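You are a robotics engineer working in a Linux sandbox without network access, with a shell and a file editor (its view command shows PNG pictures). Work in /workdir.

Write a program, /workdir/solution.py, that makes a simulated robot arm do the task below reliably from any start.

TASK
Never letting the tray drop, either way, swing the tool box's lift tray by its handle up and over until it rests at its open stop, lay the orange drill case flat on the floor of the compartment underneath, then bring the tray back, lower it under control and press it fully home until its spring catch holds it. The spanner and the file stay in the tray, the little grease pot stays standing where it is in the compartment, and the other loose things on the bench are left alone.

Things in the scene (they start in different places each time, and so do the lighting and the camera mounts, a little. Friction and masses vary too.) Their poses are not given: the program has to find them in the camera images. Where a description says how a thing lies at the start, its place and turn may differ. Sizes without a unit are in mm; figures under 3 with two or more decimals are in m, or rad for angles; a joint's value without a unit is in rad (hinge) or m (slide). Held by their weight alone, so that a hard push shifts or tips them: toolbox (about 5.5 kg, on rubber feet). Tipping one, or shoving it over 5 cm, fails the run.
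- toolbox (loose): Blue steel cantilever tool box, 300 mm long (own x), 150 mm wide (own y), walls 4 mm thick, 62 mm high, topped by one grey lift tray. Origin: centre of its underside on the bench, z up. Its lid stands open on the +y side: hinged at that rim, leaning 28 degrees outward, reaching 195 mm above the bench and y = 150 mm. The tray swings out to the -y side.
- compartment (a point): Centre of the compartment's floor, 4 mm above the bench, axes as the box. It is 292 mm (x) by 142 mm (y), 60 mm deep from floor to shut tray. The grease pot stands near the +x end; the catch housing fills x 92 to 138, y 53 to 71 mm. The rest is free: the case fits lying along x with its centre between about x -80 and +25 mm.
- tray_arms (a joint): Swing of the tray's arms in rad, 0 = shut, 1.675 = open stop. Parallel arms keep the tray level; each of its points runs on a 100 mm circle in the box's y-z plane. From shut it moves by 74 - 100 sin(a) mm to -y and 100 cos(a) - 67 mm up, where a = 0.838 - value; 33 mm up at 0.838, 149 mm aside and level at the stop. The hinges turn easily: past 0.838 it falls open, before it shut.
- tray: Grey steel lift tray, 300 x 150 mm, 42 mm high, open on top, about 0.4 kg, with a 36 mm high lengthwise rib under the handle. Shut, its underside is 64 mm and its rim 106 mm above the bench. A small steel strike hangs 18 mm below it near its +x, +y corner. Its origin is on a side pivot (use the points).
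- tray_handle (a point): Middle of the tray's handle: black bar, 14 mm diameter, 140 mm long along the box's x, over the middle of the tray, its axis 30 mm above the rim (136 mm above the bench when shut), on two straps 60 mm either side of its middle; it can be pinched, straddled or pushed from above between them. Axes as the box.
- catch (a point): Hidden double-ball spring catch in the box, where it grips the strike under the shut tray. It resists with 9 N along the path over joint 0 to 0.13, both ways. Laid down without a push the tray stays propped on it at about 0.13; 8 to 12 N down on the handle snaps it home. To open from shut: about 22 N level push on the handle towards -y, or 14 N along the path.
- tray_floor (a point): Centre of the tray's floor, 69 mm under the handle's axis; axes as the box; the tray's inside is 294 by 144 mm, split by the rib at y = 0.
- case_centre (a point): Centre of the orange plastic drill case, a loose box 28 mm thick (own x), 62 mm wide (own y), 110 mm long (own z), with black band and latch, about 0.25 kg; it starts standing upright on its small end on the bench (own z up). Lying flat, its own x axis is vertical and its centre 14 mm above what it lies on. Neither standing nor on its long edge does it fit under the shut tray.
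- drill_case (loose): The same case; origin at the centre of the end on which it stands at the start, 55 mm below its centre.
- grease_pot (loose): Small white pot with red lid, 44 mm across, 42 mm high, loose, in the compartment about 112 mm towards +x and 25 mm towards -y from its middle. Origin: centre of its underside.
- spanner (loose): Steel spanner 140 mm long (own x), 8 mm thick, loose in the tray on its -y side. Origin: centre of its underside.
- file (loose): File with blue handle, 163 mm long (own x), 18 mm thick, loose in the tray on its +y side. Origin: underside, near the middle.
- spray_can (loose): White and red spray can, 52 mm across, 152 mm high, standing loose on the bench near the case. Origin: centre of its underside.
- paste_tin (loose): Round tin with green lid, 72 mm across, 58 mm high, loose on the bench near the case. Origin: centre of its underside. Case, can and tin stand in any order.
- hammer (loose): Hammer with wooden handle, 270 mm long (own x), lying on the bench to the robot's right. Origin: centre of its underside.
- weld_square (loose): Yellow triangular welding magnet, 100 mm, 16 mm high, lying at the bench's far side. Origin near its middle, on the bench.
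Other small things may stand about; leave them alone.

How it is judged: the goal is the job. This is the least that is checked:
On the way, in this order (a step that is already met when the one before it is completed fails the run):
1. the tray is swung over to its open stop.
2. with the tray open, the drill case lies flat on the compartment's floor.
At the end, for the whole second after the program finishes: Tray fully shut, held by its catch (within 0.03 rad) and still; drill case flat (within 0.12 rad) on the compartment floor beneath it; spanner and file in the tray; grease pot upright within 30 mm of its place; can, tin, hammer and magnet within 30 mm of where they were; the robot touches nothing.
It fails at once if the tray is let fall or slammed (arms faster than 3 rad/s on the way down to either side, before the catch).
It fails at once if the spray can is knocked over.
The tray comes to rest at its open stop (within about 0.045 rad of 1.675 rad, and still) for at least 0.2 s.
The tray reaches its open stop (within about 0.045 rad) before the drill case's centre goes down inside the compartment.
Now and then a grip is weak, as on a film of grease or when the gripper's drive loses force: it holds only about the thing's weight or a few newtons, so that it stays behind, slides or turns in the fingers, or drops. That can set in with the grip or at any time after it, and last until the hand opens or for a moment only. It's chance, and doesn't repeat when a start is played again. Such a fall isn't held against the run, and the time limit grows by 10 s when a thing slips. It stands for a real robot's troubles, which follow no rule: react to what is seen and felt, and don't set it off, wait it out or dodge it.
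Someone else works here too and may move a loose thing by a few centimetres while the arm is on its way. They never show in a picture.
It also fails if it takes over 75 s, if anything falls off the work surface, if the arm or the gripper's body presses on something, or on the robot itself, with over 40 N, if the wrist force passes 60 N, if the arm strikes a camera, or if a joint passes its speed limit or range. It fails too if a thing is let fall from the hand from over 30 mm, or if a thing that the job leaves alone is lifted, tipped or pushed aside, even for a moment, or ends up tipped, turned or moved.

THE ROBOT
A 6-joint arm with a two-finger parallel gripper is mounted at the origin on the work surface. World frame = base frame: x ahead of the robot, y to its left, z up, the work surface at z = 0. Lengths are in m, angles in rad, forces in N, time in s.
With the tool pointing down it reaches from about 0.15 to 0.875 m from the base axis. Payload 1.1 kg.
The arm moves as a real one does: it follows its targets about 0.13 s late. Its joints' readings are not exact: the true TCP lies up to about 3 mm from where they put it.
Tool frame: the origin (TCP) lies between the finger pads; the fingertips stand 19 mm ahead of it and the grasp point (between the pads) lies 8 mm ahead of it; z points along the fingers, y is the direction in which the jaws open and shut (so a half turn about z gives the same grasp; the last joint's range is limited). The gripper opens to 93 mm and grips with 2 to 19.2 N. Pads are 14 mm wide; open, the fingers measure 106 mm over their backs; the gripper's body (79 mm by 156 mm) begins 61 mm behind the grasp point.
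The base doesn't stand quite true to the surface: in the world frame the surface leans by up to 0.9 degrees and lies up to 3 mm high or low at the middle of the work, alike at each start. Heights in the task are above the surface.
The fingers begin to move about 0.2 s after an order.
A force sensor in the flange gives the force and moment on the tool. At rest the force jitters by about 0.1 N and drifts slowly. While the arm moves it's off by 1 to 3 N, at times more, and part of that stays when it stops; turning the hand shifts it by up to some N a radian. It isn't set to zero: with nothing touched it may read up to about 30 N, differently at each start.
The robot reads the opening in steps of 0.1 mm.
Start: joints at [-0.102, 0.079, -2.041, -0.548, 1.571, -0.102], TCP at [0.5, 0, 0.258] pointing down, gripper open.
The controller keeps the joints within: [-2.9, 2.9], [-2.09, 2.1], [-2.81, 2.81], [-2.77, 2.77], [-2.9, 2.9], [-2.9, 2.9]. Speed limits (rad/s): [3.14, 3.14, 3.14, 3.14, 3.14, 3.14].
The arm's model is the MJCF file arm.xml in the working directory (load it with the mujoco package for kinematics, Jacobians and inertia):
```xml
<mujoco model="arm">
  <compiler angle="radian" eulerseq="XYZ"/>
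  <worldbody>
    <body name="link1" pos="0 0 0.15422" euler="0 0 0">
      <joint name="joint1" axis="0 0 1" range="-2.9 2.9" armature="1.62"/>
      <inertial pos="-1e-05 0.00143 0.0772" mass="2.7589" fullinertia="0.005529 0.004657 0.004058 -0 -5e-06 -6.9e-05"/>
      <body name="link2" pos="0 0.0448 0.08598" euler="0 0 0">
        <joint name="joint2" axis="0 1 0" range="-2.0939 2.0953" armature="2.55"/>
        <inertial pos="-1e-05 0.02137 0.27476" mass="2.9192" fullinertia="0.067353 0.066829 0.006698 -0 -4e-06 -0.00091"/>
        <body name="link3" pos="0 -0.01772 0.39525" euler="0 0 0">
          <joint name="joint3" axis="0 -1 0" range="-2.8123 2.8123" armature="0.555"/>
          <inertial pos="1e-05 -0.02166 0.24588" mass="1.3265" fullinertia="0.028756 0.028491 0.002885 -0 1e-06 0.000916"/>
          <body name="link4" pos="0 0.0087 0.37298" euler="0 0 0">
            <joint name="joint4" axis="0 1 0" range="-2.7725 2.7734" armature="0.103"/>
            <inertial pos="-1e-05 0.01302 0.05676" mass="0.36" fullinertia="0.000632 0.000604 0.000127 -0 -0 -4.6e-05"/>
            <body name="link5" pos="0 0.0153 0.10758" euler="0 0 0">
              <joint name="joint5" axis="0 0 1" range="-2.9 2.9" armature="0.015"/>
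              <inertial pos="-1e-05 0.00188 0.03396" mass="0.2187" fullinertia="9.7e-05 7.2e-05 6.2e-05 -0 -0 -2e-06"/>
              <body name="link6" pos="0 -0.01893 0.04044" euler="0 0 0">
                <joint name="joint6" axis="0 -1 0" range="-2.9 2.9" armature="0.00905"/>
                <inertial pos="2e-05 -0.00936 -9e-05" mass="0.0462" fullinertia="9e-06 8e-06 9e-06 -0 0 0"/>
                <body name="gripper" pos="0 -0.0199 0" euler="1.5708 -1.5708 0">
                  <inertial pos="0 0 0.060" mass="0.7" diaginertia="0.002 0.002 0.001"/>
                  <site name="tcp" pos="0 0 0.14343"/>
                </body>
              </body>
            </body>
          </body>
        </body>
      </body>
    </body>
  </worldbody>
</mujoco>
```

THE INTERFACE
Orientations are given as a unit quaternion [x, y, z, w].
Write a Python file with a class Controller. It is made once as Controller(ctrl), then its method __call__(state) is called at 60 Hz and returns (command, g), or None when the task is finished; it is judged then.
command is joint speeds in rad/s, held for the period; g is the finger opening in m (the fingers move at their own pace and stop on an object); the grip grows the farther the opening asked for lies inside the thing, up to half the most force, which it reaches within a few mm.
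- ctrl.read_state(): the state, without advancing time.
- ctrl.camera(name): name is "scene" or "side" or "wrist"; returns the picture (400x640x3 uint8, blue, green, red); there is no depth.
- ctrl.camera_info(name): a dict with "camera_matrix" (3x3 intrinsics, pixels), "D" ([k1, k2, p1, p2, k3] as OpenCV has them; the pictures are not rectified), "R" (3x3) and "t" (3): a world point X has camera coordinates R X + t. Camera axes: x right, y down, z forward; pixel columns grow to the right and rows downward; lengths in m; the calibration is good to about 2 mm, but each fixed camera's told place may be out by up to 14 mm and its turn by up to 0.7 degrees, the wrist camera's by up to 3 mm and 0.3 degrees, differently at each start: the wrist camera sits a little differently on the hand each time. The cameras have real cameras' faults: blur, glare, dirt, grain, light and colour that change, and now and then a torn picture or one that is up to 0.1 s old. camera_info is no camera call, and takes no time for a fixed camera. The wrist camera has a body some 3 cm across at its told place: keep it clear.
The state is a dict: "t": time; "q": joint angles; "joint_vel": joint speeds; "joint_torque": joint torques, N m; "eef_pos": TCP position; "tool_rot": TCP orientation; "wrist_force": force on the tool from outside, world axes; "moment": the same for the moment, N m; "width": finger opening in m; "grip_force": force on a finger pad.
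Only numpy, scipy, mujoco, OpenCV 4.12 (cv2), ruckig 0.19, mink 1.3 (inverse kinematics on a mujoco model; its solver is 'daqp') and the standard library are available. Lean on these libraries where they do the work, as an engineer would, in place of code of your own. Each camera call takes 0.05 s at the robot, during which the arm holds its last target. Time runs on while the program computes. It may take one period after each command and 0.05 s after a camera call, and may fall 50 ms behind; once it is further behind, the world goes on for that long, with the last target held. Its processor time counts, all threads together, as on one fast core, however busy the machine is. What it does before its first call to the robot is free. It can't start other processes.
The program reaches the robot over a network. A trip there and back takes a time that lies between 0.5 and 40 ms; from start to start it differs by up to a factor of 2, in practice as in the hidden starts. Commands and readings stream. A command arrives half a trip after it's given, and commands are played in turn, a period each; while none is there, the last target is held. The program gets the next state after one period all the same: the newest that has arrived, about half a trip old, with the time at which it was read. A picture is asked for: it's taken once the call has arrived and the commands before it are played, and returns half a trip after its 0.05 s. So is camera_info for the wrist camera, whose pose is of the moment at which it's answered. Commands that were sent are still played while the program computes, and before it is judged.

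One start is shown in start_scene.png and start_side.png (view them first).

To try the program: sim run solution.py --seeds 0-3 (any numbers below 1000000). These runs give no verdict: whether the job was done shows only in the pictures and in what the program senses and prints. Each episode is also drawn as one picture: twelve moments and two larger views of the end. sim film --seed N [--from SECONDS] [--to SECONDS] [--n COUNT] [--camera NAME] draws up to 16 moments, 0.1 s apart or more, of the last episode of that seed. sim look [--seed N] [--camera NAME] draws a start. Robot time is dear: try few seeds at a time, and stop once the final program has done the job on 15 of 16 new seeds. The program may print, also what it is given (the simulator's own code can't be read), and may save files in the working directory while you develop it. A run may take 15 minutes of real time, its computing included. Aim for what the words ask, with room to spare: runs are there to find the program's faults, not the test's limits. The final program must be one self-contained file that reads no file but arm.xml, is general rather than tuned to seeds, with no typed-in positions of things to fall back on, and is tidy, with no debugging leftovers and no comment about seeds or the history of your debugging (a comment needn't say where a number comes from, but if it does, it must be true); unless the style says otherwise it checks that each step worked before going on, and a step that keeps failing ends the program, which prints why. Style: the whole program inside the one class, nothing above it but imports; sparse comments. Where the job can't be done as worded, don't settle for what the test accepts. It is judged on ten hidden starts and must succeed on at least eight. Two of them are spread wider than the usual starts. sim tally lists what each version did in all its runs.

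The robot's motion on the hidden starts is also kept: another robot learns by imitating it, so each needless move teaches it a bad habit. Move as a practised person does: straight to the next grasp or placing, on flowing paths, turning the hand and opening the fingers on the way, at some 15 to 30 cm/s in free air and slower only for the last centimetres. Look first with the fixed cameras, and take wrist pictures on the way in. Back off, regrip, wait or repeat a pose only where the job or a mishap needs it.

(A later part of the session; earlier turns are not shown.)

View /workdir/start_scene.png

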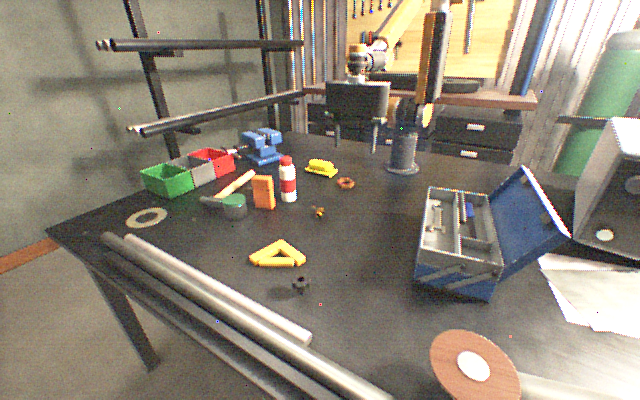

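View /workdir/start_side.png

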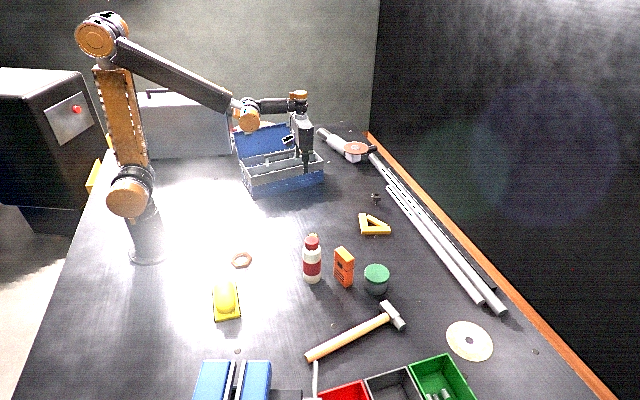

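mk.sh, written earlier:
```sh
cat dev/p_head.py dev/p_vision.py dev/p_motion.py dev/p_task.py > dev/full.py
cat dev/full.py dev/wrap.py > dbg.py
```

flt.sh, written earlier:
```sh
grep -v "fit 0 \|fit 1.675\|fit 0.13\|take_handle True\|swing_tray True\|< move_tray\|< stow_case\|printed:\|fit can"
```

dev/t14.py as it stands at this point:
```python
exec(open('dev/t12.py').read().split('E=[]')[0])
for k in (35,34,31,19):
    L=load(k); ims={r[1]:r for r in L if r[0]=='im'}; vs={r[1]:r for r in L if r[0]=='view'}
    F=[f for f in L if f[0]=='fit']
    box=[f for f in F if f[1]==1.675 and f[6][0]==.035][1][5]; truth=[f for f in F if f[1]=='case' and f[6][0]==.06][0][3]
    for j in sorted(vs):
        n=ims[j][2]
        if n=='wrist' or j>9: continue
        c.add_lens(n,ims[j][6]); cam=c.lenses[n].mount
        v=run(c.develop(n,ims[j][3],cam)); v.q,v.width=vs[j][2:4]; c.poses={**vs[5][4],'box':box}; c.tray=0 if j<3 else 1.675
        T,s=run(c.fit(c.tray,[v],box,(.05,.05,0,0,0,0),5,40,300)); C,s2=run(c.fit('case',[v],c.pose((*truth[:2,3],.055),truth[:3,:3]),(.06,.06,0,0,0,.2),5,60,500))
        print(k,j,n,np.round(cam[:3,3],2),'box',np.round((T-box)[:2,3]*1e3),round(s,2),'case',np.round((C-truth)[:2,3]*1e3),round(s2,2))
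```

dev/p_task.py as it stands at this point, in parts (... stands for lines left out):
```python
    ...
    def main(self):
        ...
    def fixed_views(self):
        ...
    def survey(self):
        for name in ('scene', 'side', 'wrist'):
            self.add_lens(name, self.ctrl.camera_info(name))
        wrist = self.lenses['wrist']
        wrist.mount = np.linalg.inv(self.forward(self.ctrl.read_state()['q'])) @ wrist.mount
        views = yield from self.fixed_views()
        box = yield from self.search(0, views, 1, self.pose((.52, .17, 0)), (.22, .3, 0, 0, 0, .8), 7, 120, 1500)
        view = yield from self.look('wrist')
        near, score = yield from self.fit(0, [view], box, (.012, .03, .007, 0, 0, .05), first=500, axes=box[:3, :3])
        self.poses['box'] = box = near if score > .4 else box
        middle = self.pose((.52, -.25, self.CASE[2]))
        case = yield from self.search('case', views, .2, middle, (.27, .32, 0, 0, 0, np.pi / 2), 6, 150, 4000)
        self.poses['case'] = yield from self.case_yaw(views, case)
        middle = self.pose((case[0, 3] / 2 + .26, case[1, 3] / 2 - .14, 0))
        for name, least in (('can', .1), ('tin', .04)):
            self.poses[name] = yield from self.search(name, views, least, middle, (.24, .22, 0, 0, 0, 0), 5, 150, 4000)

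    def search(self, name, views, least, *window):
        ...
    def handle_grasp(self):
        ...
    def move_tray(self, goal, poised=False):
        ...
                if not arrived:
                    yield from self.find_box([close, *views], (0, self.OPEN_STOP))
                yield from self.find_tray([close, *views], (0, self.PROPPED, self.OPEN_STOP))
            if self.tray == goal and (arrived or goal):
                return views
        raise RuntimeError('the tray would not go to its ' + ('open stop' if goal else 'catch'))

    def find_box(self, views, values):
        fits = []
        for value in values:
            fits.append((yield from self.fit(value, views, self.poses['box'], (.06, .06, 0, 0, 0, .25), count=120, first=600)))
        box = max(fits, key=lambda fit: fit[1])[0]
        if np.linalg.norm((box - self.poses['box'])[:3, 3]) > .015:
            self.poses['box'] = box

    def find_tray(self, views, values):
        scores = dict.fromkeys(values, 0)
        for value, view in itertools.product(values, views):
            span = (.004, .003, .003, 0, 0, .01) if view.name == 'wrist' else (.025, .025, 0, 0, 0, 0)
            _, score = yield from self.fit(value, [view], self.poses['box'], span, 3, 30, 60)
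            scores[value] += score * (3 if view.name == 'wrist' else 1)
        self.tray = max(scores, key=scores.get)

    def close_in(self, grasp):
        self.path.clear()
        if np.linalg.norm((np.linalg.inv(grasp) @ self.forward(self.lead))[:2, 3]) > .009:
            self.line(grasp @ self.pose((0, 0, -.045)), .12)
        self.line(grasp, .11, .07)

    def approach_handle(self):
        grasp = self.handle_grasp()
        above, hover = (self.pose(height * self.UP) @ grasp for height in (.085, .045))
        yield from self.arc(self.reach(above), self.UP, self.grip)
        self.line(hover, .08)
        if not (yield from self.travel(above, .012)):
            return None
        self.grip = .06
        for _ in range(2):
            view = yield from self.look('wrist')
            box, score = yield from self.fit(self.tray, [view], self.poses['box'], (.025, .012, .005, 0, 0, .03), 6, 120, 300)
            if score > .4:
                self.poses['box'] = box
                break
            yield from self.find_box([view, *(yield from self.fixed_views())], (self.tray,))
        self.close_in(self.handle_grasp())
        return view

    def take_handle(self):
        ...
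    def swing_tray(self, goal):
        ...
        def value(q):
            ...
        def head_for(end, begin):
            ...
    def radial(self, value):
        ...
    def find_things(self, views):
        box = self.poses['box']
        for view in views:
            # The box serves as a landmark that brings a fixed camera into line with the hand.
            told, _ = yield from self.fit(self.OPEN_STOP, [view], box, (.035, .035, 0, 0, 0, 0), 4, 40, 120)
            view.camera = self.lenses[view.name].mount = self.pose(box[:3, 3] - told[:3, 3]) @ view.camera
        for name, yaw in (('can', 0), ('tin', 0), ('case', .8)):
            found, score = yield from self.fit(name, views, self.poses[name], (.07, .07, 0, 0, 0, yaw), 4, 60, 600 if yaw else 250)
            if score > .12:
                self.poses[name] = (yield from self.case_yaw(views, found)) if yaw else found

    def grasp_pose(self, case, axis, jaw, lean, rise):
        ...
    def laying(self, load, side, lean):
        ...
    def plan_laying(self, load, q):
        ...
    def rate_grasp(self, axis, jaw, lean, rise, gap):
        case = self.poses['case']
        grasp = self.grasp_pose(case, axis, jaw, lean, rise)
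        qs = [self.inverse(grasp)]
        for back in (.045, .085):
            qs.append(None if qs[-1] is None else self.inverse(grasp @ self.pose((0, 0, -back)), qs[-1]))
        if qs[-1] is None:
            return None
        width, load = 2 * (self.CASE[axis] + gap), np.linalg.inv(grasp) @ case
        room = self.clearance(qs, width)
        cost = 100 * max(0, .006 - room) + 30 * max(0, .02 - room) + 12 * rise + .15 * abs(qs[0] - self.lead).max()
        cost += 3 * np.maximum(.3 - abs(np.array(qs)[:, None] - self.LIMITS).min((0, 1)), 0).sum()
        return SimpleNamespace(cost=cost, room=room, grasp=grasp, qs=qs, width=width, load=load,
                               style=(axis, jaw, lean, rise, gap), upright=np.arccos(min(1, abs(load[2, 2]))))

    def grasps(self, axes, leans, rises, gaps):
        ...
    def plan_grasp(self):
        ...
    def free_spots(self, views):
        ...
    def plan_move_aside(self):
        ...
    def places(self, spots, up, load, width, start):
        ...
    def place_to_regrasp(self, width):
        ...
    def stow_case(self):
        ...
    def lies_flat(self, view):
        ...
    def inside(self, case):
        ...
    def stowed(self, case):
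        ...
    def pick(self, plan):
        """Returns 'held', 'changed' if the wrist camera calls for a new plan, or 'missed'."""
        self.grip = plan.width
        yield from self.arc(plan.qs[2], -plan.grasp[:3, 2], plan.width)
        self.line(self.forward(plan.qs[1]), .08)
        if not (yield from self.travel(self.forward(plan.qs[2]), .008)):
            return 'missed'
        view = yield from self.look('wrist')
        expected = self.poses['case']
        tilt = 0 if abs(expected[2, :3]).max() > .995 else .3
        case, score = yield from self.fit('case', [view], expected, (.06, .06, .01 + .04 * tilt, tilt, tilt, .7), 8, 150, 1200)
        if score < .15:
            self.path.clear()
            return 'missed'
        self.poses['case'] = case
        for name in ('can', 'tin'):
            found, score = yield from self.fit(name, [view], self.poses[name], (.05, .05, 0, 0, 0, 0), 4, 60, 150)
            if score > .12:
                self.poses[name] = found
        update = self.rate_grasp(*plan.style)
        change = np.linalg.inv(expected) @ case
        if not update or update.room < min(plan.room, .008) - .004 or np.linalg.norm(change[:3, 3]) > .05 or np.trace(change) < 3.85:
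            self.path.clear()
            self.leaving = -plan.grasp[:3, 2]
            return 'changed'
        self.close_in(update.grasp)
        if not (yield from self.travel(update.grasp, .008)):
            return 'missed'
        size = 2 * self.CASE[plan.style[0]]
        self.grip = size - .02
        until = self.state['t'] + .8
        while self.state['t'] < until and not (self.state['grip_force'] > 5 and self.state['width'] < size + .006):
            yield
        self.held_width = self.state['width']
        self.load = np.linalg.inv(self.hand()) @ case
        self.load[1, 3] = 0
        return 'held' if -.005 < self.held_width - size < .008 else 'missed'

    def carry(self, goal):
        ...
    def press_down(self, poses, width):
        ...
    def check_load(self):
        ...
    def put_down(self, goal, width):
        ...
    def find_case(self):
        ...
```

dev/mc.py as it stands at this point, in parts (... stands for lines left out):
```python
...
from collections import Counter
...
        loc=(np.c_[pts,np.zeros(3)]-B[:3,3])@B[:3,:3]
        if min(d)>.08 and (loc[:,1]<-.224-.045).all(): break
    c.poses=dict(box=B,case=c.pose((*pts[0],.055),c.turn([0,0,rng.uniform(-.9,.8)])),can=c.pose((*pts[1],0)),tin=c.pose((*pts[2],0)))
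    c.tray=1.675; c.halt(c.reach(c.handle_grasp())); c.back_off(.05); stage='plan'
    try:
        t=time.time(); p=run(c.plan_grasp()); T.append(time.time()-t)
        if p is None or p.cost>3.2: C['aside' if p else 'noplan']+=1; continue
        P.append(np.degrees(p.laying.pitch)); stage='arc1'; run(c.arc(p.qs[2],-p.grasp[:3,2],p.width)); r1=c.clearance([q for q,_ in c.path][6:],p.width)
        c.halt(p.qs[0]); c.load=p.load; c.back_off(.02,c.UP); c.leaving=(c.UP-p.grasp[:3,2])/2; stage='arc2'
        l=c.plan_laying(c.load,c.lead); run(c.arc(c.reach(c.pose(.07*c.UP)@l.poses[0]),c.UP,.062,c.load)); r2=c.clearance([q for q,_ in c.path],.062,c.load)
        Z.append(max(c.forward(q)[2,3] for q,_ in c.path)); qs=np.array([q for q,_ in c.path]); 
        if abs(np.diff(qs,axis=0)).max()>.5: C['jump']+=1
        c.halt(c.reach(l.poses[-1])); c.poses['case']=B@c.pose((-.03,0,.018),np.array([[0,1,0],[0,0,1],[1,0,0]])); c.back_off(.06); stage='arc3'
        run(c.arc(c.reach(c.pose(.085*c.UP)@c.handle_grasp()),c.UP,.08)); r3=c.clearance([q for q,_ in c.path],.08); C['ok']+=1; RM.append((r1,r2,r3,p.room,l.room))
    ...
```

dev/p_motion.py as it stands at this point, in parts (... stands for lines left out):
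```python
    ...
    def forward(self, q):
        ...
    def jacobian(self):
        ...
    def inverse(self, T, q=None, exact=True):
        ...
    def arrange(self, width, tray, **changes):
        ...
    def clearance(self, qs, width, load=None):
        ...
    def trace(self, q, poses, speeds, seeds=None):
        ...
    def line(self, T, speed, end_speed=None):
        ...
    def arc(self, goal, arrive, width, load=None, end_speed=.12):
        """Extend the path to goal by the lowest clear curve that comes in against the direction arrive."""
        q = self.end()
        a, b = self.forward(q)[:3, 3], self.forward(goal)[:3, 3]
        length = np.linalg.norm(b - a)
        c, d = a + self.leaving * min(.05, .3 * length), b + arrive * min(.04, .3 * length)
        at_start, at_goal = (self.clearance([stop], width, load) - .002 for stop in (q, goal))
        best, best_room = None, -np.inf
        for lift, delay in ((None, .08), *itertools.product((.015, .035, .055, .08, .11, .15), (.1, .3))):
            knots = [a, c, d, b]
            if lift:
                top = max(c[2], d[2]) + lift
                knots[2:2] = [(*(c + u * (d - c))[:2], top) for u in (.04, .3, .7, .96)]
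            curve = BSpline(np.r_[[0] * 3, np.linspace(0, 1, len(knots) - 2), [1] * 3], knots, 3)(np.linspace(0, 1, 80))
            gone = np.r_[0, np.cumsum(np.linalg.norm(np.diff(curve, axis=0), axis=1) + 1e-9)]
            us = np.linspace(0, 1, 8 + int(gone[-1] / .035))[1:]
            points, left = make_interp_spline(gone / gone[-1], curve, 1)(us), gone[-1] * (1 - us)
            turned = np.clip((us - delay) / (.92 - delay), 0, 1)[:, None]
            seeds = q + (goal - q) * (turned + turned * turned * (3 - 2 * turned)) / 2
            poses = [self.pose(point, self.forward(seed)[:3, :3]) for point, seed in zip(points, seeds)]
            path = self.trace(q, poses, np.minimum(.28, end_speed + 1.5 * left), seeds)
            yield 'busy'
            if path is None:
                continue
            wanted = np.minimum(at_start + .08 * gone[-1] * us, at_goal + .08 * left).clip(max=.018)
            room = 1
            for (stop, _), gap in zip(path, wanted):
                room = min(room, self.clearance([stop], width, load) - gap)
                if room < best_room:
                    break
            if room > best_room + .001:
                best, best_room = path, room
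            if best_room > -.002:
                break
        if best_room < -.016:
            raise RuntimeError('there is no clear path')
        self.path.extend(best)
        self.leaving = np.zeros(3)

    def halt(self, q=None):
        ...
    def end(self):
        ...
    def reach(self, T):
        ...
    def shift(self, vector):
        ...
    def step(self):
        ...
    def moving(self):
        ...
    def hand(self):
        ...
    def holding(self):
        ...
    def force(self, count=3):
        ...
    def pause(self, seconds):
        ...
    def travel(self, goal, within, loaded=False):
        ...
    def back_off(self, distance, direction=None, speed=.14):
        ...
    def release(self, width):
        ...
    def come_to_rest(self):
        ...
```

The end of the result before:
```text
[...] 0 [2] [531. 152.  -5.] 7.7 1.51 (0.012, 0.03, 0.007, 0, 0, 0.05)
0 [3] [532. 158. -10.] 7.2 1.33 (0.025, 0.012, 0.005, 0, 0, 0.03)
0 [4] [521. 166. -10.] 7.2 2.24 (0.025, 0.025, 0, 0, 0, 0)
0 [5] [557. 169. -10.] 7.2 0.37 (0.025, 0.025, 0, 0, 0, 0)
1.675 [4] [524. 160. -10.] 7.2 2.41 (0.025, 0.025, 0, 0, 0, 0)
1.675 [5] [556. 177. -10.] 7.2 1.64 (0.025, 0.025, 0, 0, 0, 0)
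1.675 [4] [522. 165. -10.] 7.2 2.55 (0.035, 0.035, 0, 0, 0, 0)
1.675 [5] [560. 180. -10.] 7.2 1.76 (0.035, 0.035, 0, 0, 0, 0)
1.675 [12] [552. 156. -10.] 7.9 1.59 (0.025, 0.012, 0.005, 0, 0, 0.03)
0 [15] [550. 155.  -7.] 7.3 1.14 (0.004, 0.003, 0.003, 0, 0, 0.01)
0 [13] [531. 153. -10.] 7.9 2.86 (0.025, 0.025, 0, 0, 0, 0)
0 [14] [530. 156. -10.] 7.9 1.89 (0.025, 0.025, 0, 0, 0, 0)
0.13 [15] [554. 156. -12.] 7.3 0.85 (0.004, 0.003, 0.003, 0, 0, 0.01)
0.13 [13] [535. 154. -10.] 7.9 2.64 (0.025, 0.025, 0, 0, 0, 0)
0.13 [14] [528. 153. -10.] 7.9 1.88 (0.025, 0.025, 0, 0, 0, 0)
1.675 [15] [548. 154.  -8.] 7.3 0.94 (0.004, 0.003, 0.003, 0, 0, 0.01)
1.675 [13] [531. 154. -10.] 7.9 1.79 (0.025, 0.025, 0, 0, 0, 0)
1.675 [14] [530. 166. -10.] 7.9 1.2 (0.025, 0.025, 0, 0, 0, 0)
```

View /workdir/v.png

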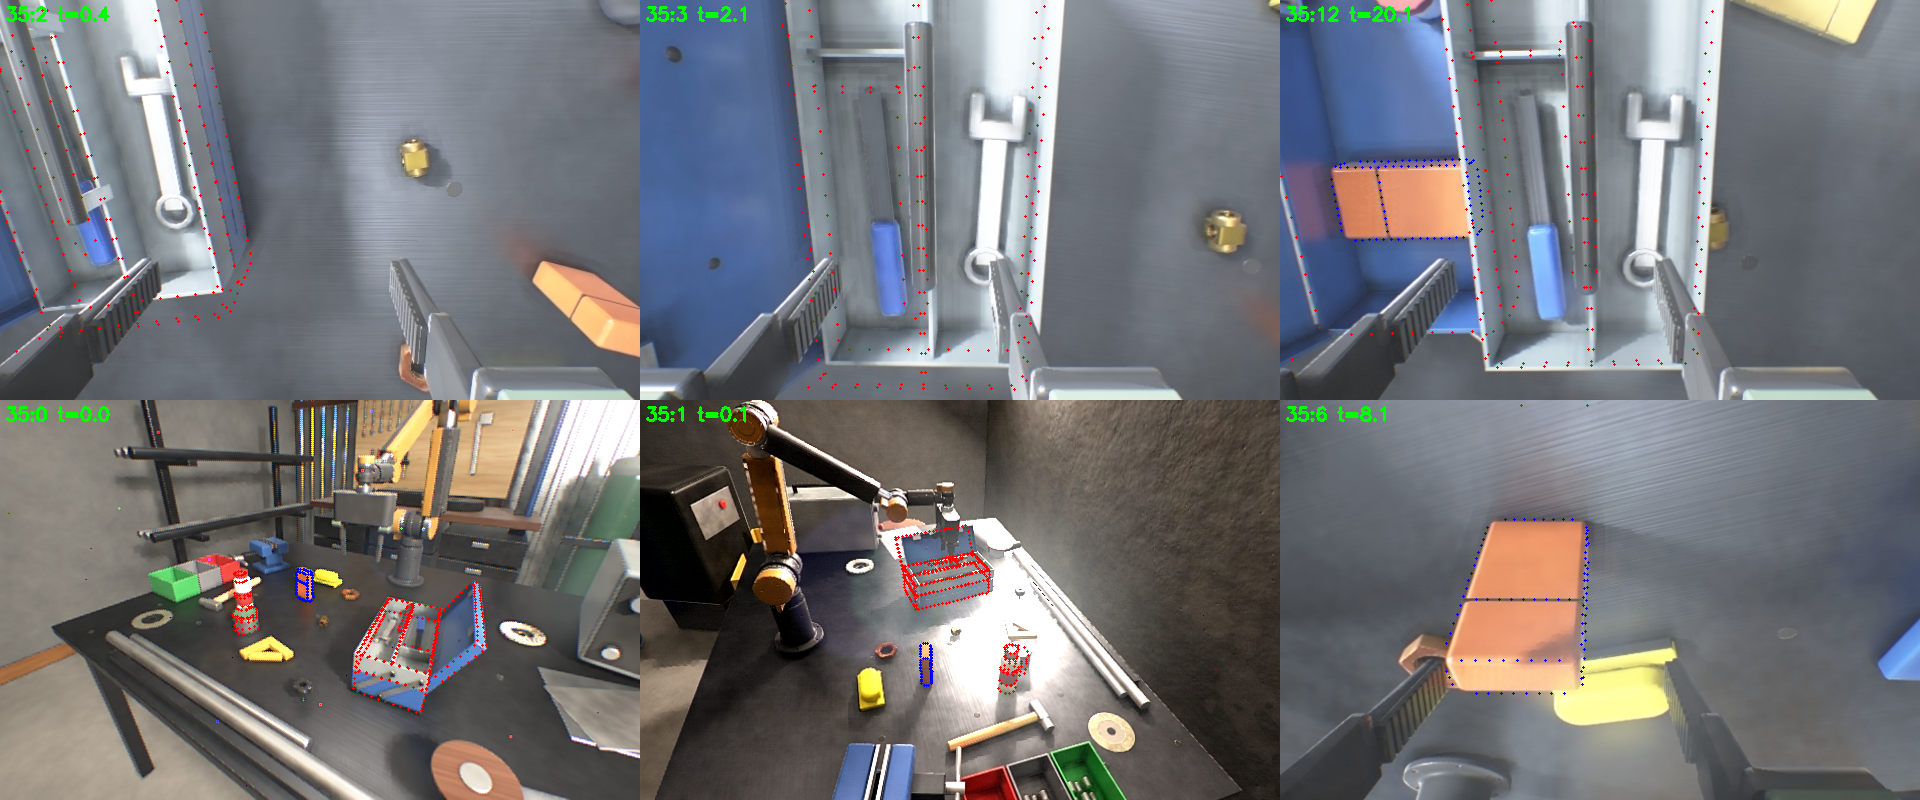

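```bash
cd /workdir && cat > dev/t15.py <<'E'
exec(open('dev/t12.py').read().split('E=[]')[0])
for k in list(range(5,21))+list(range(22,32))+[34,35]:
    L=load(k); ims={r[1]:r for r in L if r[0]=='im'}; vs={r[1]:r for r in L if r[0]=='view'}
    F=[f for f in L if f[0]=='fit' and not isinstance(f[1],str) and len(f[2])==1 and ims[f[2][0][0]][2]=='wrist' and f[6][0]>.01]
    F=F[:2]+F[-1:]; ref=F[-1][3]; out=[]
    for f in F:
        j,cam=f[2][0]; v=run(c.develop('wrist',ims[j][3],cam)); v.q,v.width=vs[j][2:4]; c.poses={**vs[j][4],'box':f[5]}; c.tray=f[1]
        T,s=run(c.fit(f[1],[v],f[3],(.03,0,0,0,0,0),3,24,48,f[3][:3,:3]))
        T,s=run(c.fit(f[1],[v],T,(.004,.003,.005,0,0,.015),3,60,80))
        out.append(f'{(f[3]-ref)[0,3]*1e3:4.0f} z{f[3][2,3]*1e3:3.0f} {f[4]:.2f} -> {(T-ref)[0,3]*1e3:4.0f} z{T[2,3]*1e3:3.0f} {s:.2f}')
    print(f'{k:2d} fixed {(F[0][5]-ref)[0,3]*1e3:4.0f} |',' | '.join(out))
E
OPENBLAS_NUM_THREADS=1 python dev/t15.py
```

```text
 5 fixed  -13 |    0 z -4 2.04 ->    0 z -5 2.08 |    0 z -2 1.39 ->   -0 z -2 1.39 |    0 z -2 1.39 ->   -0 z -3 1.39
 6 fixed    9 |    1 z -3 2.48 ->    0 z -3 2.50 |    1 z -4 1.44 ->    1 z -4 1.45 |    0 z  1 1.73 ->    0 z  2 1.72
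 7 fixed   20 |    8 z  7 1.43 ->    7 z  7 1.53 |    1 z  4 0.95 ->    1 z  4 0.96 |    0 z -1 1.52 ->   -0 z -5 1.58
 8 fixed  -10 |    1 z -1 1.49 ->   -0 z -1 1.49 |    0 z -5 1.42 ->    0 z -5 1.44 |    0 z -4 1.75 ->   -0 z -4 1.75
 9 fixed   -6 |    0 z -4 1.19 ->    0 z -4 1.19 |    1 z -1 1.46 ->    1 z -1 1.44 |    0 z -0 1.84 ->    0 z -0 1.84
10 fixed    5 |   -0 z -4 1.14 ->    0 z -4 1.16 |    1 z -1 0.73 ->    1 z -1 0.72 |    0 z  1 1.66 ->   -0 z  1 1.65
11 fixed   -1 |    2 z -3 2.01 ->    2 z -3 2.00 |    1 z -2 1.42 ->    1 z -2 1.42 |    0 z -2 1.78 ->    0 z -2 1.78
12 fixed    1 |    0 z -4 1.49 ->    1 z -4 1.51 |  -14 z -3 1.01 ->  -15 z -3 1.02 |    0 z -3 1.76 ->   -0 z -3 1.76
13 fixed   13 |    3 z  0 1.32 ->   -2 z  0 1.33 |    0 z -2 1.15 ->    1 z -2 1.16 |    0 z -1 1.88 ->   -0 z -1 1.87
14 fixed  -10 |    0 z  0 1.69 ->   -0 z  0 1.68 |    1 z -2 0.81 ->    1 z -2 0.81 |    0 z -1 1.69 ->   -0 z -1 1.69
15 fixed   -4 |    3 z -1 1.99 ->    3 z -1 1.99 |    1 z  1 1.28 ->    1 z  1 1.28 |    0 z  1 1.88 ->    0 z  1 1.88
16 fixed   -3 |   -1 z -4 1.70 ->   -1 z -4 1.72 |    1 z -1 1.13 ->    2 z -1 1.13 |    0 z  0 1.69 ->    0 z  1 1.69
17 fixed   -1 |    1 z -1 1.96 ->    1 z -1 1.96 |    1 z  1 2.05 ->    1 z  1 2.05 |    0 z  1 1.83 ->   -0 z  1 1.83
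18 fixed   12 |    2 z -1 1.61 ->    2 z -1 1.63 |    0 z -1 1.25 ->    1 z -1 1.26 |    0 z -0 1.72 ->   -0 z  0 1.73
19 fixed   25 |   14 z -2 1.33 ->    4 z -2 1.49 |    0 z -0 0.67 ->    1 z -0 0.71 |    0 z  0 1.92 ->    0 z  0 1.91
20 fixed    6 |    0 z -3 2.20 ->    0 z -3 2.21 |    0 z -0 1.08 ->    0 z -0 1.07 |    0 z  1 1.75 ->   -0 z  1 1.75
22 fixed    2 |    0 z -1 1.83 ->    0 z -1 1.84 |    1 z -1 1.11 ->    1 z  0 1.11 |    0 z -0 1.90 ->    0 z -0 1.90
23 fixed   -5 |    1 z -6 1.64 ->    1 z -6 1.67 |    2 z -2 1.28 ->    2 z -2 1.28 |    0 z -1 1.53 ->    0 z -0 1.55
24 fixed   -1 |    3 z -4 0.75 ->    3 z -4 0.75 |    1 z -3 1.01 ->    0 z -3 1.02 |    0 z -3 1.87 ->   -0 z -3 1.86
25 fixed    1 |    0 z -5 1.68 ->    1 z -6 1.69 |    1 z -4 1.05 ->    1 z -4 1.05 |    0 z -2 1.78 ->    0 z -2 1.77
26 fixed  -11 |    0 z -1 2.24 ->   -0 z -1 2.24 |    1 z  2 1.56 ->    0 z  2 1.55 |    0 z  3 1.31 ->   -0 z  3 1.33
27 fixed   15 |    3 z -3 1.75 ->   -0 z -3 1.78 |    2 z  2 1.08 ->    2 z  2 1.07 |    0 z -1 1.68 ->    1 z -0 1.80
28 fixed  -13 |   -1 z -3 1.51 ->   -0 z -3 1.56 |    1 z -3 1.54 ->    1 z -3 1.55 |    0 z -1 1.83 ->    0 z -1 1.83
29 fixed   -2 |    1 z -6 1.97 ->    1 z -6 2.01 |    1 z -4 1.00 ->    1 z -4 0.99 |    0 z -3 1.50 ->   -0 z -3 1.50
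30 fixed    5 |   -1 z -5 2.27 ->   -1 z -5 2.31 |   -2 z -5 1.37 ->   -2 z -5 1.38 |    0 z -1 1.83 ->   -0 z -0 1.83
31 fixed    1 |   -5 z -4 1.53 ->  -21 z -4 1.53 |   -2 z -2 1.48 ->   -2 z -2 1.48 |    0 z -1 1.68 ->   -0 z -1 1.68
34 fixed  -12 |    0 z -5 2.28 ->    1 z -4 2.39 |    0 z -2 1.14 ->    0 z -2 1.13 |    0 z -1 1.80 ->    0 z -1 1.80
35 fixed  -17 |  -20 z -5 1.51 ->    1 z -5 1.86 |  -20 z-10 1.33 ->  -17 z-14 1.44 |    0 z-10 1.59 ->    0 z-10 1.53
```

```bash
cd /workdir && cat > dev/t16.py <<'E'
exec(open('dev/t12.py').read().split('E=[]')[0])
for k in list(range(5,21))+list(range(22,35))+[35]:
    L=load(k); ims={r[1]:r for r in L if r[0]=='im'}; vs={r[1]:r for r in L if r[0]=='view'}
    F=[f for f in L if f[0]=='fit' and not isinstance(f[1],str) and len(f[2])==1 and ims[f[2][0][0]][2]=='wrist' and f[6][0]>.01]
    ref=F[-1][3]; V=[]; out=[]
    for f in F[:2]:
        j,cam=f[2][0]; v=run(c.develop('wrist',ims[j][3],cam)); v.q,v.width=vs[j][2:4]; V.append(v)
    c.poses={**vs[j][4],'box':f[5]}; c.tray=0
    g=F[0][5]
    for rep in range(3):
        A,sa=run(c.fit(0,V[:1],g,(.025,.03,.007,0,0,.05),7,200,900,g[:3,:3]))
        B,sb=run(c.fit(0,V[1:],A,(.025,.012,.005,0,0,.03),6,120,300))
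        t=time.time(); T,s=run(c.fit(0,V,B,(.03,.004,.006,0,0,0),4,60,200,B[:3,:3])); t=time.time()-t
        out.append(' '.join(f'{(X-ref)[0,3]*1e3:4.0f}' for X in (A,B,T))+f' z{T[2,3]*1e3:3.0f}')
    print(f'{k:2d}',' | '.join(out),f'{t:.2f}')
E
OPENBLAS_NUM_THREADS=1 python dev/t16.py
```

```text
 5   -0   -0    0 z -5 |    0   -0    0 z -5 |    0   -0   -0 z -5 0.02
 6    0    1    0 z -3 |    0    1    1 z -2 |    0    1    1 z -2 0.02
 7   -1    0   -0 z -7 |   -1    1    0 z -6 |   -0    1   -0 z -7 0.02
 8   -0    0    0 z -5 |    0    1    1 z -6 |    0    1    0 z -6 0.02
 9  -12    1    1 z -3 |    0    1    1 z -5 |    0    1    1 z -4 0.02
10    0    1   -2 z -2 |  -18    1   -2 z -2 |   -0    1   -2 z -3 0.02
11    2    1    1 z -5 |    2    1    1 z -5 |    2    1    1 z -5 0.02
12    1    2    1 z -8 |    1    2    1 z -8 |    1    1    1 z -8 0.02
13   -1    0    1 z -3 |   -1    1    1 z -3 |   -2    1    1 z -3 0.02
14   -0    1    1 z -2 |   -0    1    1 z -3 |   -0    2    1 z -2 0.02
15    4    1    3 z -1 |    3    1    1 z -1 |    3    1    1 z -1 0.03
16    1    1    1 z -1 |   -1    1    1 z -1 |   -2    2    2 z -1 0.02
17    1    1    1 z -1 |    0    1    1 z -2 |    0    1    1 z -1 0.02
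18    1    0   -3 z -3 |   -1    0    0 z -3 |    3    1  -29 z -2 0.02
19    4    1    5 z -1 |    3    1    1 z -2 |    3    1    1 z -1 0.02
20    0    0    0 z -3 |    0    0    1 z -3 |    0    1    0 z -3 0.03
22    0    1    1 z -2 |   -0    2    1 z -1 |    0    2    1 z -2 0.02
23    1    2    5 z -3 |    1    2    2 z -4 |    2    2    2 z -4 0.03
24    2    0    0 z -5 |    2    0    0 z -5 |    2    0   -0 z -5 0.03
25    1    1    1 z -4 |    0    1    1 z -5 |    0    1    1 z -4 0.03
26    0    0   -0 z  1 |    0    0    0 z -0 |    0    0   -0 z  2 0.02
27   -0    2    2 z -2 |   -1    2    2 z -2 |   -0    2    2 z -2 0.02
28   -1    1    1 z -5 |   -0   -2    1 z -4 |   -0    0    1 z -5 0.02
29    1    1    1 z -5 |    1    1    1 z -5 |    1    1    1 z -5 0.02
30   -1    1    1 z -1 |   -1    1    1 z -2 |   -1   -3    1 z -4 0.03
31  -22  -27  -28 z -7 |   -5   -2   -2 z -6 |   -5   -2   -2 z -7 0.03
32  -21   -2   -2 z -6 |   -5   -2   -2 z -7 |   -0    1   -3 z -7 0.03
33  -20    3   -2 z -8 |  -21  -30  -27 z -6 |  -20  -29  -30 z -7 0.02
34    1    0    1 z -4 |    2    0    1 z -4 |    2    0    1 z -4 0.03
35    1    1    2 z -4 |    1    1    2 z -3 |    1    1    1 z -4 0.03
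```

```bash
cd /workdir && cat > dev/t17.py <<'E'
exec(open('dev/t12.py').read().split('E=[]')[0])
import os
for k in list(range(5,21))+list(range(22,35))+[35]:
    L=load(k); ims={r[1]:r for r in L if r[0]=='im'}; vs={r[1]:r for r in L if r[0]=='view'}
    F=[f for f in L if f[0]=='fit' and not isinstance(f[1],str) and len(f[2])==1 and ims[f[2][0][0]][2]=='wrist' and f[6][0]>.01]
    ref=F[-1][3]; out=[]
    for f in F[:2]:
        j,cam=f[2][0]; v=run(c.develop('wrist',ims[j][3],cam)); v.q,v.width=vs[j][2:4]
        c.poses={**vs[j][4],'box':f[5]}; c.tray=0; S=[]
        dx=((ref-f[3])[:3,3]@f[3][:3,0]); G=f[3]@c.pose((dx,0,0))
        for x in (-.03,-.02,-.01,0,.01,.02,.03):
            S.append(run(c.fit(0,[v],G@c.pose((x,0,0)),(.005,.003,.006,0,0,.012),4,60,100,G[:3,:3]))[1])
        out.append(' '.join(f'{(s-S[3])*100:4.0f}' for s in S))
    print(f'{k:2d}',' | '.join(out))
E
OPENBLAS_NUM_THREADS=1 python dev/t17.py
```

```text
 5  -49  -55  -40    0  -29  -60  -64 |  -19  -16  -14    0  -18  -32  -39
 6  -75  -71  -59    0  -37  -79  -94 |  -19  -21  -12    0  -14  -26  -45
 7  -16   -8   -8    0   24  -17  -23 |  -22  -24  -22    0   -6  -35  -39
 8  -19  -13   -5    0  -12  -10   -5 |  -21  -30  -21    0  -20  -37  -45
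 9  -19  -13   -4    0   -9  -28  -21 |  -36  -37  -29    0  -24  -44  -55
10  -22   -6  -12    0  -10  -21  -13 |  -21  -23  -13    0  -13  -24  -28
11  -36  -35  -31    0  -15  -57  -61 |  -28  -26  -21    0  -16  -36  -42
12  -21  -16   -9    0   -3  -27  -33 |  -14   -8   -8    0   12  -20  -28
13  -19  -13  -11    0   -6  -14   -8 |  -24  -24   -9    0   -9  -25  -38
14  -28  -23  -26    0  -14  -29  -45 |  -22  -33  -24    0  -13  -39  -45
15  -42  -44  -28    0  -10  -42  -49 |  -26  -22  -22    0   -6  -35  -53
16  -49  -49   -8    0  -26  -46  -65 |  -39  -23  -23    0  -21  -30  -30
17  -46  -29  -21    0  -12  -31  -49 |  -28  -17  -16    0  -30  -34  -44
18  -14  -19  -20    0  -11  -20  -34 |  -20  -21  -20    0  -22  -34  -46
19  -54  -46  -37    0    7  -19  -35 |  -52  -17  -16    0  -15  -24  -31
20  -53  -51  -46    0  -29  -59  -63 |  -31  -38  -23    0  -17  -36  -51
22  -23  -24  -21    0  -18  -15  -23 |  -20  -21  -22    0  -10  -27  -36
23  -25  -23  -25    0  -10  -35  -35 |  -30  -26  -28    0  -18  -33  -42
24  -20  -20  -16    0  -12   -9  -19 |  -44  -31  -34    0  -27  -38  -46
25  -62  -48  -17    0  -12  -26  -27 |  -37  -36  -20    0  -21  -35  -49
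26  -59  -61  -50    0  -33  -83  -89 |  -15  -19  -18    0  -14  -37  -29
27  -16  -12  -14    0  -11  -15  -20 |  -25  -16  -14    0   -5  -28  -31
28  -52  -46  -23    0  -12  -20  -28 |  -36  -31  -22    0  -24  -35  -50
29  -43  -33  -39    0  -19  -48  -52 |  -25  -28  -27    0  -17  -33  -44
30  -64  -44  -38    0  -47  -58  -89 |  -18  -18   -9    0  -10   -8  -22
31   -9   -9   -7    0  -11  -12  -24 |  -12  -15  -11    0   -0  -27  -25
32  -12  -10  -11    0  -11  -11  -23 |  -12  -12    1    0   -1  -22  -25
33  -11  -12  -11    0   -7  -12  -23 |  -20  -26  -18    0   -2  -28  -32
34  -77  -58  -65    0  -36  -69 -100 |  -34  -35  -26    0  -26  -38  -48
35  -52  -35  -40    0  -14  -23  -47 |  -10   -7   -5    0   10  -21   -2
```

```bash
cd /workdir && cat > dev/t18.py <<'E'
exec(open('dev/t12.py').read().split('E=[]')[0])
rng=np.random.default_rng(1); R={}
def plain(*b): return lambda v,G: run(c.fit(0,[v],G,(.027,.012,.007,0,0,.03),*b))[0]
def strips(n,first,count,rounds):
    def f(v,G):
        A=run(c.fit(0,[v],G,(.025,.012,.007,0,0,.03),5,80,250))[0]
        A=A@c.pose((((G-A)[:3,3]@A[:3,0]),0,0)); h=.028/n
        return max((run(c.fit(0,[v],A@c.pose((x,0,0)),(h,.003,.006,0,0,.012),rounds,count,first,A[:3,:3])) for x in np.linspace(-.028+h,.028-h,n)),key=lambda r:r[1])[0]
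    return f
def two(first):
    def f(v,G):
        A=run(c.fit(0,[v],G,(.025,.012,.007,0,0,.03),5,80,250))[0]
        A=A@c.pose((((G-A)[:3,3]@A[:3,0]),0,0))
        return run(c.fit(0,[v],A,(.028,.002,.005,0,0,.008),4,120,first,A[:3,:3]))[0]
    return f
M=dict(old=plain(6,120,300),big=plain(7,200,1200),s4=strips(4,100,50,4),two=two(600))
for k in list(range(5,21))+list(range(22,35))+[35]:
    L=load(k); ims={r[1]:r for r in L if r[0]=='im'}; vs={r[1]:r for r in L if r[0]=='view'}
    F=[f for f in L if f[0]=='fit' and not isinstance(f[1],str) and len(f[2])==1 and ims[f[2][0][0]][2]=='wrist' and f[6][0]>.01]
    ref=F[-1][3]; f=F[1]
    j,cam=f[2][0]; v=run(c.develop('wrist',ims[j][3],cam)); v.q,v.width=vs[j][2:4]; c.poses={**vs[j][4],'box':f[5]}; c.tray=0
    for x in (-.02,-.01,0,.01,.02):
        G=f[5].copy(); G[0,3]=ref[0,3]+x
        for n,m in M.items():
            t=time.process_time(); T=m(v,G); R.setdefault(n,[]).append((k,(T-ref)[0,3]*1e3,time.process_time()-t))
for n,r in R.items():
    r=np.array(r); bad=abs(r[:,1])>7; print(n,bad.sum(),len(r),r[:,2].mean().round(3),[(int(a),int(b)) for a,b in r[bad,:2]])
E
OPENBLAS_NUM_THREADS=1 python dev/t18.py
```

```text
old 11 150 0.023 [(6, -24), (8, -28), (11, -14), (12, -22), (13, -26), (26, -38), (31, -26), (33, -29), (34, -40), (35, -34), (35, -34)]
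big 11 150 0.048 [(6, -25), (8, -28), (12, -14), (18, -30), (22, -30), (26, -28), (30, -35), (31, -40), (32, -40), (35, -45), (35, -34)]
s4 0 150 0.051 []
two 6 150 0.036 [(26, -38), (31, -27), (32, -28), (33, -29), (35, -37), (35, -38)]
```

```bash
cd /workdir && sed -i 's/P.append(np.degrees(p.laying.pitch));/P.append(0);/' dev/mc.py && head -5 dev/rb.py && (OPENBLAS_NUM_THREADS=1 python dev/mc.py 5 250 | tail -7) && python - <<'E'
def sub(path, a, b):
    s = open(path).read()
    assert s.count(a) == 1, (path, a, s.count(a))
    open(path, 'w').write(s.replace(a, b))
T = 'dev/p_task.py'
sub(T, '''            box, score = yield from self.fit(self.tray, [view], self.poses['box'], (.025, .012, .005, 0, 0, .03), 6, 120, 300)
''', '''            box, score = yield from self.fit_box(view, self.poses['box'], (.025, .012, .007, 0, 0, .03), 250)
''')
sub(T, '''        near, score = yield from self.fit(0, [view], box, (.012, .03, .007, 0, 0, .05), first=500, axes=box[:3, :3])
''', '''        near, score = yield from self.fit_box(view, box, (.012, .03, .007, 0, 0, .05), 600)
''')
sub(T, '''    def find_box(self, views, values):''', '''    def fit_box(self, view, guess, span, tries):
        """The box in a wrist picture. Its place along its length has false matches, so that is searched strip by strip."""
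        rough, _ = yield from self.fit(self.tray, [view], guess, span, 5, 100, tries, guess[:3, :3])
        middle, fits = (guess - rough)[:3, 3] @ rough[:3, 0], []
        for along in middle + np.linspace(-.021, .021, 4):
            strip = rough @ self.pose((along, 0, 0))
            fits.append((yield from self.fit(self.tray, [view], strip, (.007, .003, .006, 0, 0, .012), 4, 50, 100, rough[:3, :3])))
        return max(fits, key=lambda fit: fit[1])

    def find_box(self, views, values):''')
sub(T, '''            view.camera = self.lenses[view.name].mount = self.pose(box[:3, 3] - told[:3, 3]) @ view.camera
''', '''            sight = box[:3, 3] + .08 * self.UP - view.camera[:3, 3]
            half = np.cross(sight, (box - told)[:3, 3]) / (2 * sight @ sight)
            view.camera = self.pose(view.camera[:3, 3] + np.cross(half, sight), self.turn(half) @ view.camera[:3, :3])
            self.lenses[view.name].mount = view.camera
''')
sub(T, "# The box serves as a landmark that brings a fixed camera into line with the hand.",
       "# With the box as a landmark, a fixed camera is brought into line: half by a shift, half by a turn.")
sub(T, '''    def close_in(self, grasp):
        self.path.clear()
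        if np.linalg.norm((np.linalg.inv(grasp) @ self.forward(self.lead))[:2, 3]) > .009:
            self.line(grasp @ self.pose((0, 0, -.045)), .12)
''', '''    def close_in(self, grasp, hover):
        self.path.clear()
        if np.linalg.norm((np.linalg.inv(grasp) @ self.forward(self.lead))[:2, 3]) > .009:
            self.line(grasp @ self.pose((0, 0, -hover)), .12)
''')
sub(T, "self.close_in(self.handle_grasp())", "self.close_in(self.handle_grasp(), .045)")
sub(T, "self.close_in(update.grasp)", "self.close_in(update.grasp, .065)")
sub(T, "for back in (.045, .085):", "for back in (.035, .07, .11):")
sub(T, '''        yield from self.arc(plan.qs[2], -plan.grasp[:3, 2], plan.width)
        self.line(self.forward(plan.qs[1]), .08)
        if not (yield from self.travel(self.forward(plan.qs[2]), .008)):''', '''        yield from self.arc(plan.qs[3], -plan.grasp[:3, 2], plan.width)
        self.line(self.forward(plan.qs[2]), .08)
        if not (yield from self.travel(self.forward(plan.qs[3]), .008)):''')
E
sh dev/mk.sh; sed -i 's/c.arc(p.qs\[2\]/c.arc(p.qs[3]/' dev/mc.py; OPENBLAS_NUM_THREADS=1 python dev/mc.py 5 250 | tail -7
cat > dev/t19.py <<'E'
exec(open('dev/t12.py').read().split('E=[]')[0])
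for k in list(range(5,21))+list(range(22,35))+[35]:
    L=load(k); ims={r[1]:r for r in L if r[0]=='im'}; vs={r[1]:r for r in L if r[0]=='view'}
    F=[f for f in L if f[0]=='fit' and not isinstance(f[1],str) and len(f[2])==1 and ims[f[2][0][0]][2]=='wrist' and f[6][0]>.01]
    ref=F[-1][3]; V=[]; out=[]
    for f in F[:2]:
        j,cam=f[2][0]; v=run(c.develop('wrist',ims[j][3],cam)); v.q,v.width=vs[j][2:4]; V.append(v)
    c.poses={**vs[j][4],'box':f[5]}; c.tray=0
    for rep in range(3):
        A,sa=run(c.fit_box(V[0],F[0][5],(.012,.03,.007,0,0,.05),600)); B,sb=run(c.fit_box(V[1],A,(.025,.012,.007,0,0,.03),250))
        out.append('  '.join(' '.join(f'{e*1e3:3.0f}' for e in (*(X-ref)[:2,3],X[2,3])) for X in (A,B)))
    print(f'{k:2d}',' | '.join(out))
E
OPENBLAS_NUM_THREADS=1 python dev/t19.py
```

```text
import sys,pickle,time; sys.path.insert(0,'dev')
from lg import load
exec(open('dev/full.py').read())
def run(g):
    try:
arc2 there is no clear path {'box': '(485 271 0 -17.5)', 'case': '(698 -359 55 2.4)', 'can': '(697 -279 0 0.0)', 'tin': '(528 -255 0 0.0)'} [-0.67  1.12 -1.49 -1.77  2.09 -0.5 ]
Counter({'ok': 240, 'aside': 7, 'noplan': 2, 'arc2': 1}) pitch [0. 0. 0.] t [0.0605377  0.29389367 0.52148676] z [0.22563818 0.23070975 0.25356522 0.32754014]
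[[-1. -0.  2. -1.  8.]
 [16.  5.  3.  2.  9.]
 [24. 11.  7.  7. 11.]
 [25. 11. 20. 20. 18.]]
arc2 there is no clear path {'box': '(485 271 0 -17.5)', 'case': '(698 -359 55 2.4)', 'can': '(697 -279 0 0.0)', 'tin': '(528 -255 0 0.0)'} [-0.67  1.12 -1.49 -1.77  2.09 -0.5 ]
Counter({'ok': 239, 'aside': 7, 'noplan': 3, 'arc2': 1}) pitch [0. 0. 0.] t [0.06750584 0.33709168 0.55134088] z [0.22563582 0.2307153  0.2537454  0.32759515]
[[13. -0.  2. -1.  8.]
 [21.  6.  4.  3.  8.]
 [25. 11.  7.  7. 11.]
 [25. 11. 20. 20. 16.]]
 5   0   0  -5    0  -0  -3 |   1  -1  -3   -0   0  -4 |   1  -0  -5    3  -1  -4
 6   0   2  -3    1   1   5 |   0   1  -3    1   1   3 |   0   2  -3    2   2  -3
 7   6  -2   6    1   2   5 |   7  -3   8    1   2   4 |   6  -3   6    1   2   1
 8  -1  -3  -0   -0   2  -5 |  -0  -2  -2    0   1  -5 | -11  -3   2   -0   1  -5
 9   0   1  -5    1   1  -0 |   1   0  -4    1   1  -2 |   1  -0  -3    1   1  -0
10   0   2  -2    1   1  -0 |  -1   2  -3    2   1  -0 |  -0   2  -2    2   2  -1
11   2  -0  -4    1   2  -2 |   1   0  -4    1   1  -2 |   1   0  -4    1   1  -2
12   4  -2  -5    2   0  -1 |   3  -2  -4    5  -1  -2 |   1  -2  -4    2   0  -0
13  -2  -1  -1    1   0  -1 |  -2   1  -3    1   0  -2 |  -2  -0  -2    1   0  -1
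14   0  -0  -0    1   1  -2 |   0  -0  -0    2   1  -2 |  -0  -0  -1    4   2  -1
15   3   0  -1    1   1   2 |   3   0  -2    1   1   1 |   3   0  -2    1   1   2
16   0   2  -3    2   0  -1 |  -2   1  -4    2   1  -1 |   1   2  -4    1   1  -1
17   4  -1   1    1   1   0 |   1   0  -0    1   1   0 |   3   0  -1    1   1   1
18   3  -1  -1    1   1  -1 |   2  -1  -1    0   1  -1 |  -1  -0  -1    1   1  -1
19   4  -5   2   -2   2   1 |   3  -3  -0   -2   1   1 |   5  -3  -1    1   1  -0
20   0   1  -2    0   1  -0 |   0   1  -2    1   1  -0 |  -0   1  -3    1   1  -0
22   0  -0  -1    4   1   3 |  -0   0  -2    2   1  -0 |   0   0  -2    2   1   4
23   1   1  -5    2   1  -1 |   1   1  -6    1   1  -2 |   3   0  -5    2   1  -1
24   3  -0  -6    0   0  -4 |   2  -0  -6    1   1  -3 |   3  -1  -5    0   1  -2
25   1   0  -5    2   1  -2 |   0   1  -6    1   1  -4 |   0   0  -5    1   1  -3
26   0   0  -1    0   1   2 |   0   1  -0   -0  -2   7 |   0   1  -1   -0   0   3
27  -0   1  -4    6   1   3 |  -1   1  -4    5   1   4 |  -0   1  -4    5   1   4
28   0   0  -4    1   2  -3 |   0   1  -5    1   2  -3 |   2  -1  -3    1   2  -4
29   1   1  -6    1   1  -3 |   1   1  -6    1   1  -3 |   1   1  -6    1   0  -4
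30  -0   3  -5    1   2  -4 |  -1   3  -5    1   1  -1 |   3  -1   1   -3   1   5
31   1   1  -4    1   1  -2 |   0   1  -5    1   2  -3 |   1   1  -5    2   1  -2
32   2   1  -4    5   2  -2 |   1   1  -4    2   2   2 |   2   1  -4    1   1  -1
33  -1   2  -5    3   2  -2 |  -4   2  -6    3   2  -2 |   0   2  -6    3   2  -2
34   2   0  -4    0   1  -1 |   1   0  -3   -0   1   1 |   1   0  -4    0   1  -2
35   1  -0  -6    4  -0   1 |   1  -1  -6    1  -1   0 |   1  -1  -5    4  -0   0
```

```bash
cd /workdir && python - <<'E'
def sub(path, a, b):
    s = open(path).read()
    assert s.count(a) == 1, (path, a, s.count(a))
    open(path, 'w').write(s.replace(a, b))
sub('dev/p_task.py', '''        return max(fits, key=lambda fit: fit[1])

    def find_box''', '''        best = max(fits, key=lambda fit: fit[1])[0]
        return (yield from self.fit(self.tray, [view], best, (.003, .002, .004, 0, 0, .006), 4, 60))

    def find_box''')
sub('dev/p_motion.py', "(.1, .3))):", "(.1, .3)), (.15, .5)):")
E
sh dev/mk.sh; OPENBLAS_NUM_THREADS=1 python dev/t19.py | awk '{print $1, $5,$6,$7,"|",$12,$13,$14,"|",$19,$20,$21}' | column -t; OPENBLAS_NUM_THREADS=1 python dev/mc.py 5 250 | tail -7
```

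```text
arc2 there is no clear path {'box': '(485 271 0 -17.5)', 'case': '(698 -359 55 2.4)', 'can': '(697 -279 0 0.0)', 'tin': '(528 -255 0 0.0)'} [-0.67  1.12 -1.49 -1.77  2.09 -0.5 ]
Counter({'ok': 239, 'aside': 7, 'noplan': 3, 'arc2': 1}) pitch [0. 0. 0.] t [0.06822979 0.34890821 0.55171874] z [0.22563582 0.2307153  0.2537454  0.32759515]
[[13. -0.  2. -1.  8.]
 [21.  6.  4.  3.  8.]
 [25. 11.  7.  7. 11.]
 [25. 11. 20. 20. 16.]]
bash: column: command not found
```

```bash
cd /workdir && sed -i 's/(.1, .3)), (.15, .5)):/(.1, .3))):/' dev/p_motion.py; sh dev/mk.sh; OPENBLAS_NUM_THREADS=1 python dev/t19.py | awk '{print $1": ", $5,$6,$7,"|",$12,$13,$14,"|",$19,$20,$21}' | paste - - ; sim run dbg.py --seeds 114,105 > out.txt; sh dev/flt.sh < out.txt
```

```text
5:  -0 -0 -3 | -1 0 -3 | -0 1 -2	6:  1 1 3 | 1 1 4 | -3 2 -4
7:  1 2 1 | 1 2 0 | 1 2 3	8:  0 1 -5 | 1 1 -5 | 1 1 -5
9:  1 1 -1 | 1 1 -0 | 1 1 -1	10:  1 2 -0 | 2 2 -1 | 2 2 -1
11:  1 1 -1 | 1 1 -2 | 1 1 -2	12:  3 3 -3 | 1 1 -2 | 1 0 -2
13:  0 0 -1 | 1 0 -1 | 1 -0 -1	14:  1 1 -2 | 1 2 3 | 1 2 -2
15:  1 1 1 | 1 1 0 | 1 1 1	16:  1 1 -1 | 2 1 -1 | 2 1 -1
17:  1 1 1 | 1 1 1 | 1 1 1	18:  1 1 -1 | 1 1 -1 | 1 1 -1
19:  1 1 -0 | 1 1 0 | 1 1 -0	20:  1 1 -0 | 1 1 0 | 1 1 1
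22:  1 1 -1 | 5 1 -0 | 1 1 -1	23:  2 1 -1 | 2 1 -1 | 2 1 -3
24:  0 1 -3 | 0 1 -4 | 0 1 -2	25:  1 1 -3 | 1 1 -3 | 1 1 -3
26:  -0 -2 7 | -0 -2 7 | 1 0 2	27:  2 1 -0 | 2 1 3 | 2 1 3
28:  1 2 -3 | 1 2 -3 | 0 2 -2	29:  1 1 -4 | 1 1 -4 | 1 1 -4
30:  1 2 3 | 1 2 -4 | 1 1 -1	31:  -2 1 -2 | 2 1 -2 | -2 1 -2
32:  5 2 3 | 2 2 -2 | -2 1 -2	33:  3 2 -2 | 2 2 -2 | 3 2 -2
34:  0 1 -1 | 0 1 -2 | 0 1 -2	35:  1 5 -12 | 1 -1 1 | 4 -0 1
seed 114: ran (23.06 s)
  peaks (forces smoothed over 0.04 s; joint_speed as a share of its limit): {'wrist_N': 17.96, 'joint_speed': 0.61}
    LOG 37
    6.10 fit case ['scene4', 'side5'] p=[ 370 -278   55] rv=[  0.    0.  -10.3] d=[  1 -14   0] s=0.66
    6.23 plan 1 [-0.483   0.1294 -0.866 ] (0, 0.013) 0.0159 1.6616 0
    8.14 fit case ['wrist6'] p=[ 368 -275   51] rv=[  0.    0.  -11.5] d=[-1  3 -4] s=0.57
    9.64 < pick held
    12.43 fit case ['wrist7'] p=[526 133 144] rv=[-27.8 -31.8 -79.3] d=[-1  1  0] s=0.86
    12.48 fit case ['wrist7'] p=[527 123 129] rv=[-16.2 -18.6 -81.6] d=[  1  -9 -15] s=0.87
    14.70 < put_down True
    16.78 fit case ['wrist8'] p=[527 152  17] rv=[-63.4 -72.9 -63.4] d=[3 0 2] s=0.51
    16.80 fit case ['wrist8'] p=[527 152  17] rv=[-63.4 -72.9 -63.4] d=[0 0 0] s=0.51
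    16.80 < lies_flat True
seed 105: ran (23.61 s)
  peaks (forces smoothed over 0.04 s; joint_speed as a share of its limit): {'wrist_N': 18.62, 'joint_speed': 0.47}; upsets: ['drill_case was moved 29 mm at 7.7 s']
    LOG 36
    6.13 fit case ['scene4', 'side5'] p=[ 408 -344   55] rv=[0. 0. 1.] d=[-4  5  0] s=0.77
    6.32 plan 1 [ 0.6428  0.     -0.766 ] (0, 0.013) 0.022 1.4494 0
    8.58 fit case ['wrist6'] p=[ 432 -328   55] rv=[0.  0.  3.9] d=[24 16  0] s=0.41
    10.20 < pick held
    13.23 fit case ['wrist7'] p=[546 153 140] rv=[-29.9  29.6  86.8] d=[ 2  0 -5] s=0.57
    13.28 fit case ['wrist7'] p=[545 154 139] rv=[-31.6  31.3  86.4] d=[ 2  0 -6] s=0.58
    15.40 < put_down True
    17.39 fit case ['wrist8'] p=[544 173  13] rv=[-68.5 -69.8 -68.5] d=[ 1  1 -4] s=0.38
    17.41 fit case ['wrist8'] p=[542 175   9] rv=[-68.7 -71.5 -74.3] d=[-2  3 -4] s=0.39
    17.41 < lies_flat True
seed 105 drawn, picture: /workdir/pics/film_68_105.png
seed 114 drawn, picture: /workdir/pics/film_68_114.png
2 run
```

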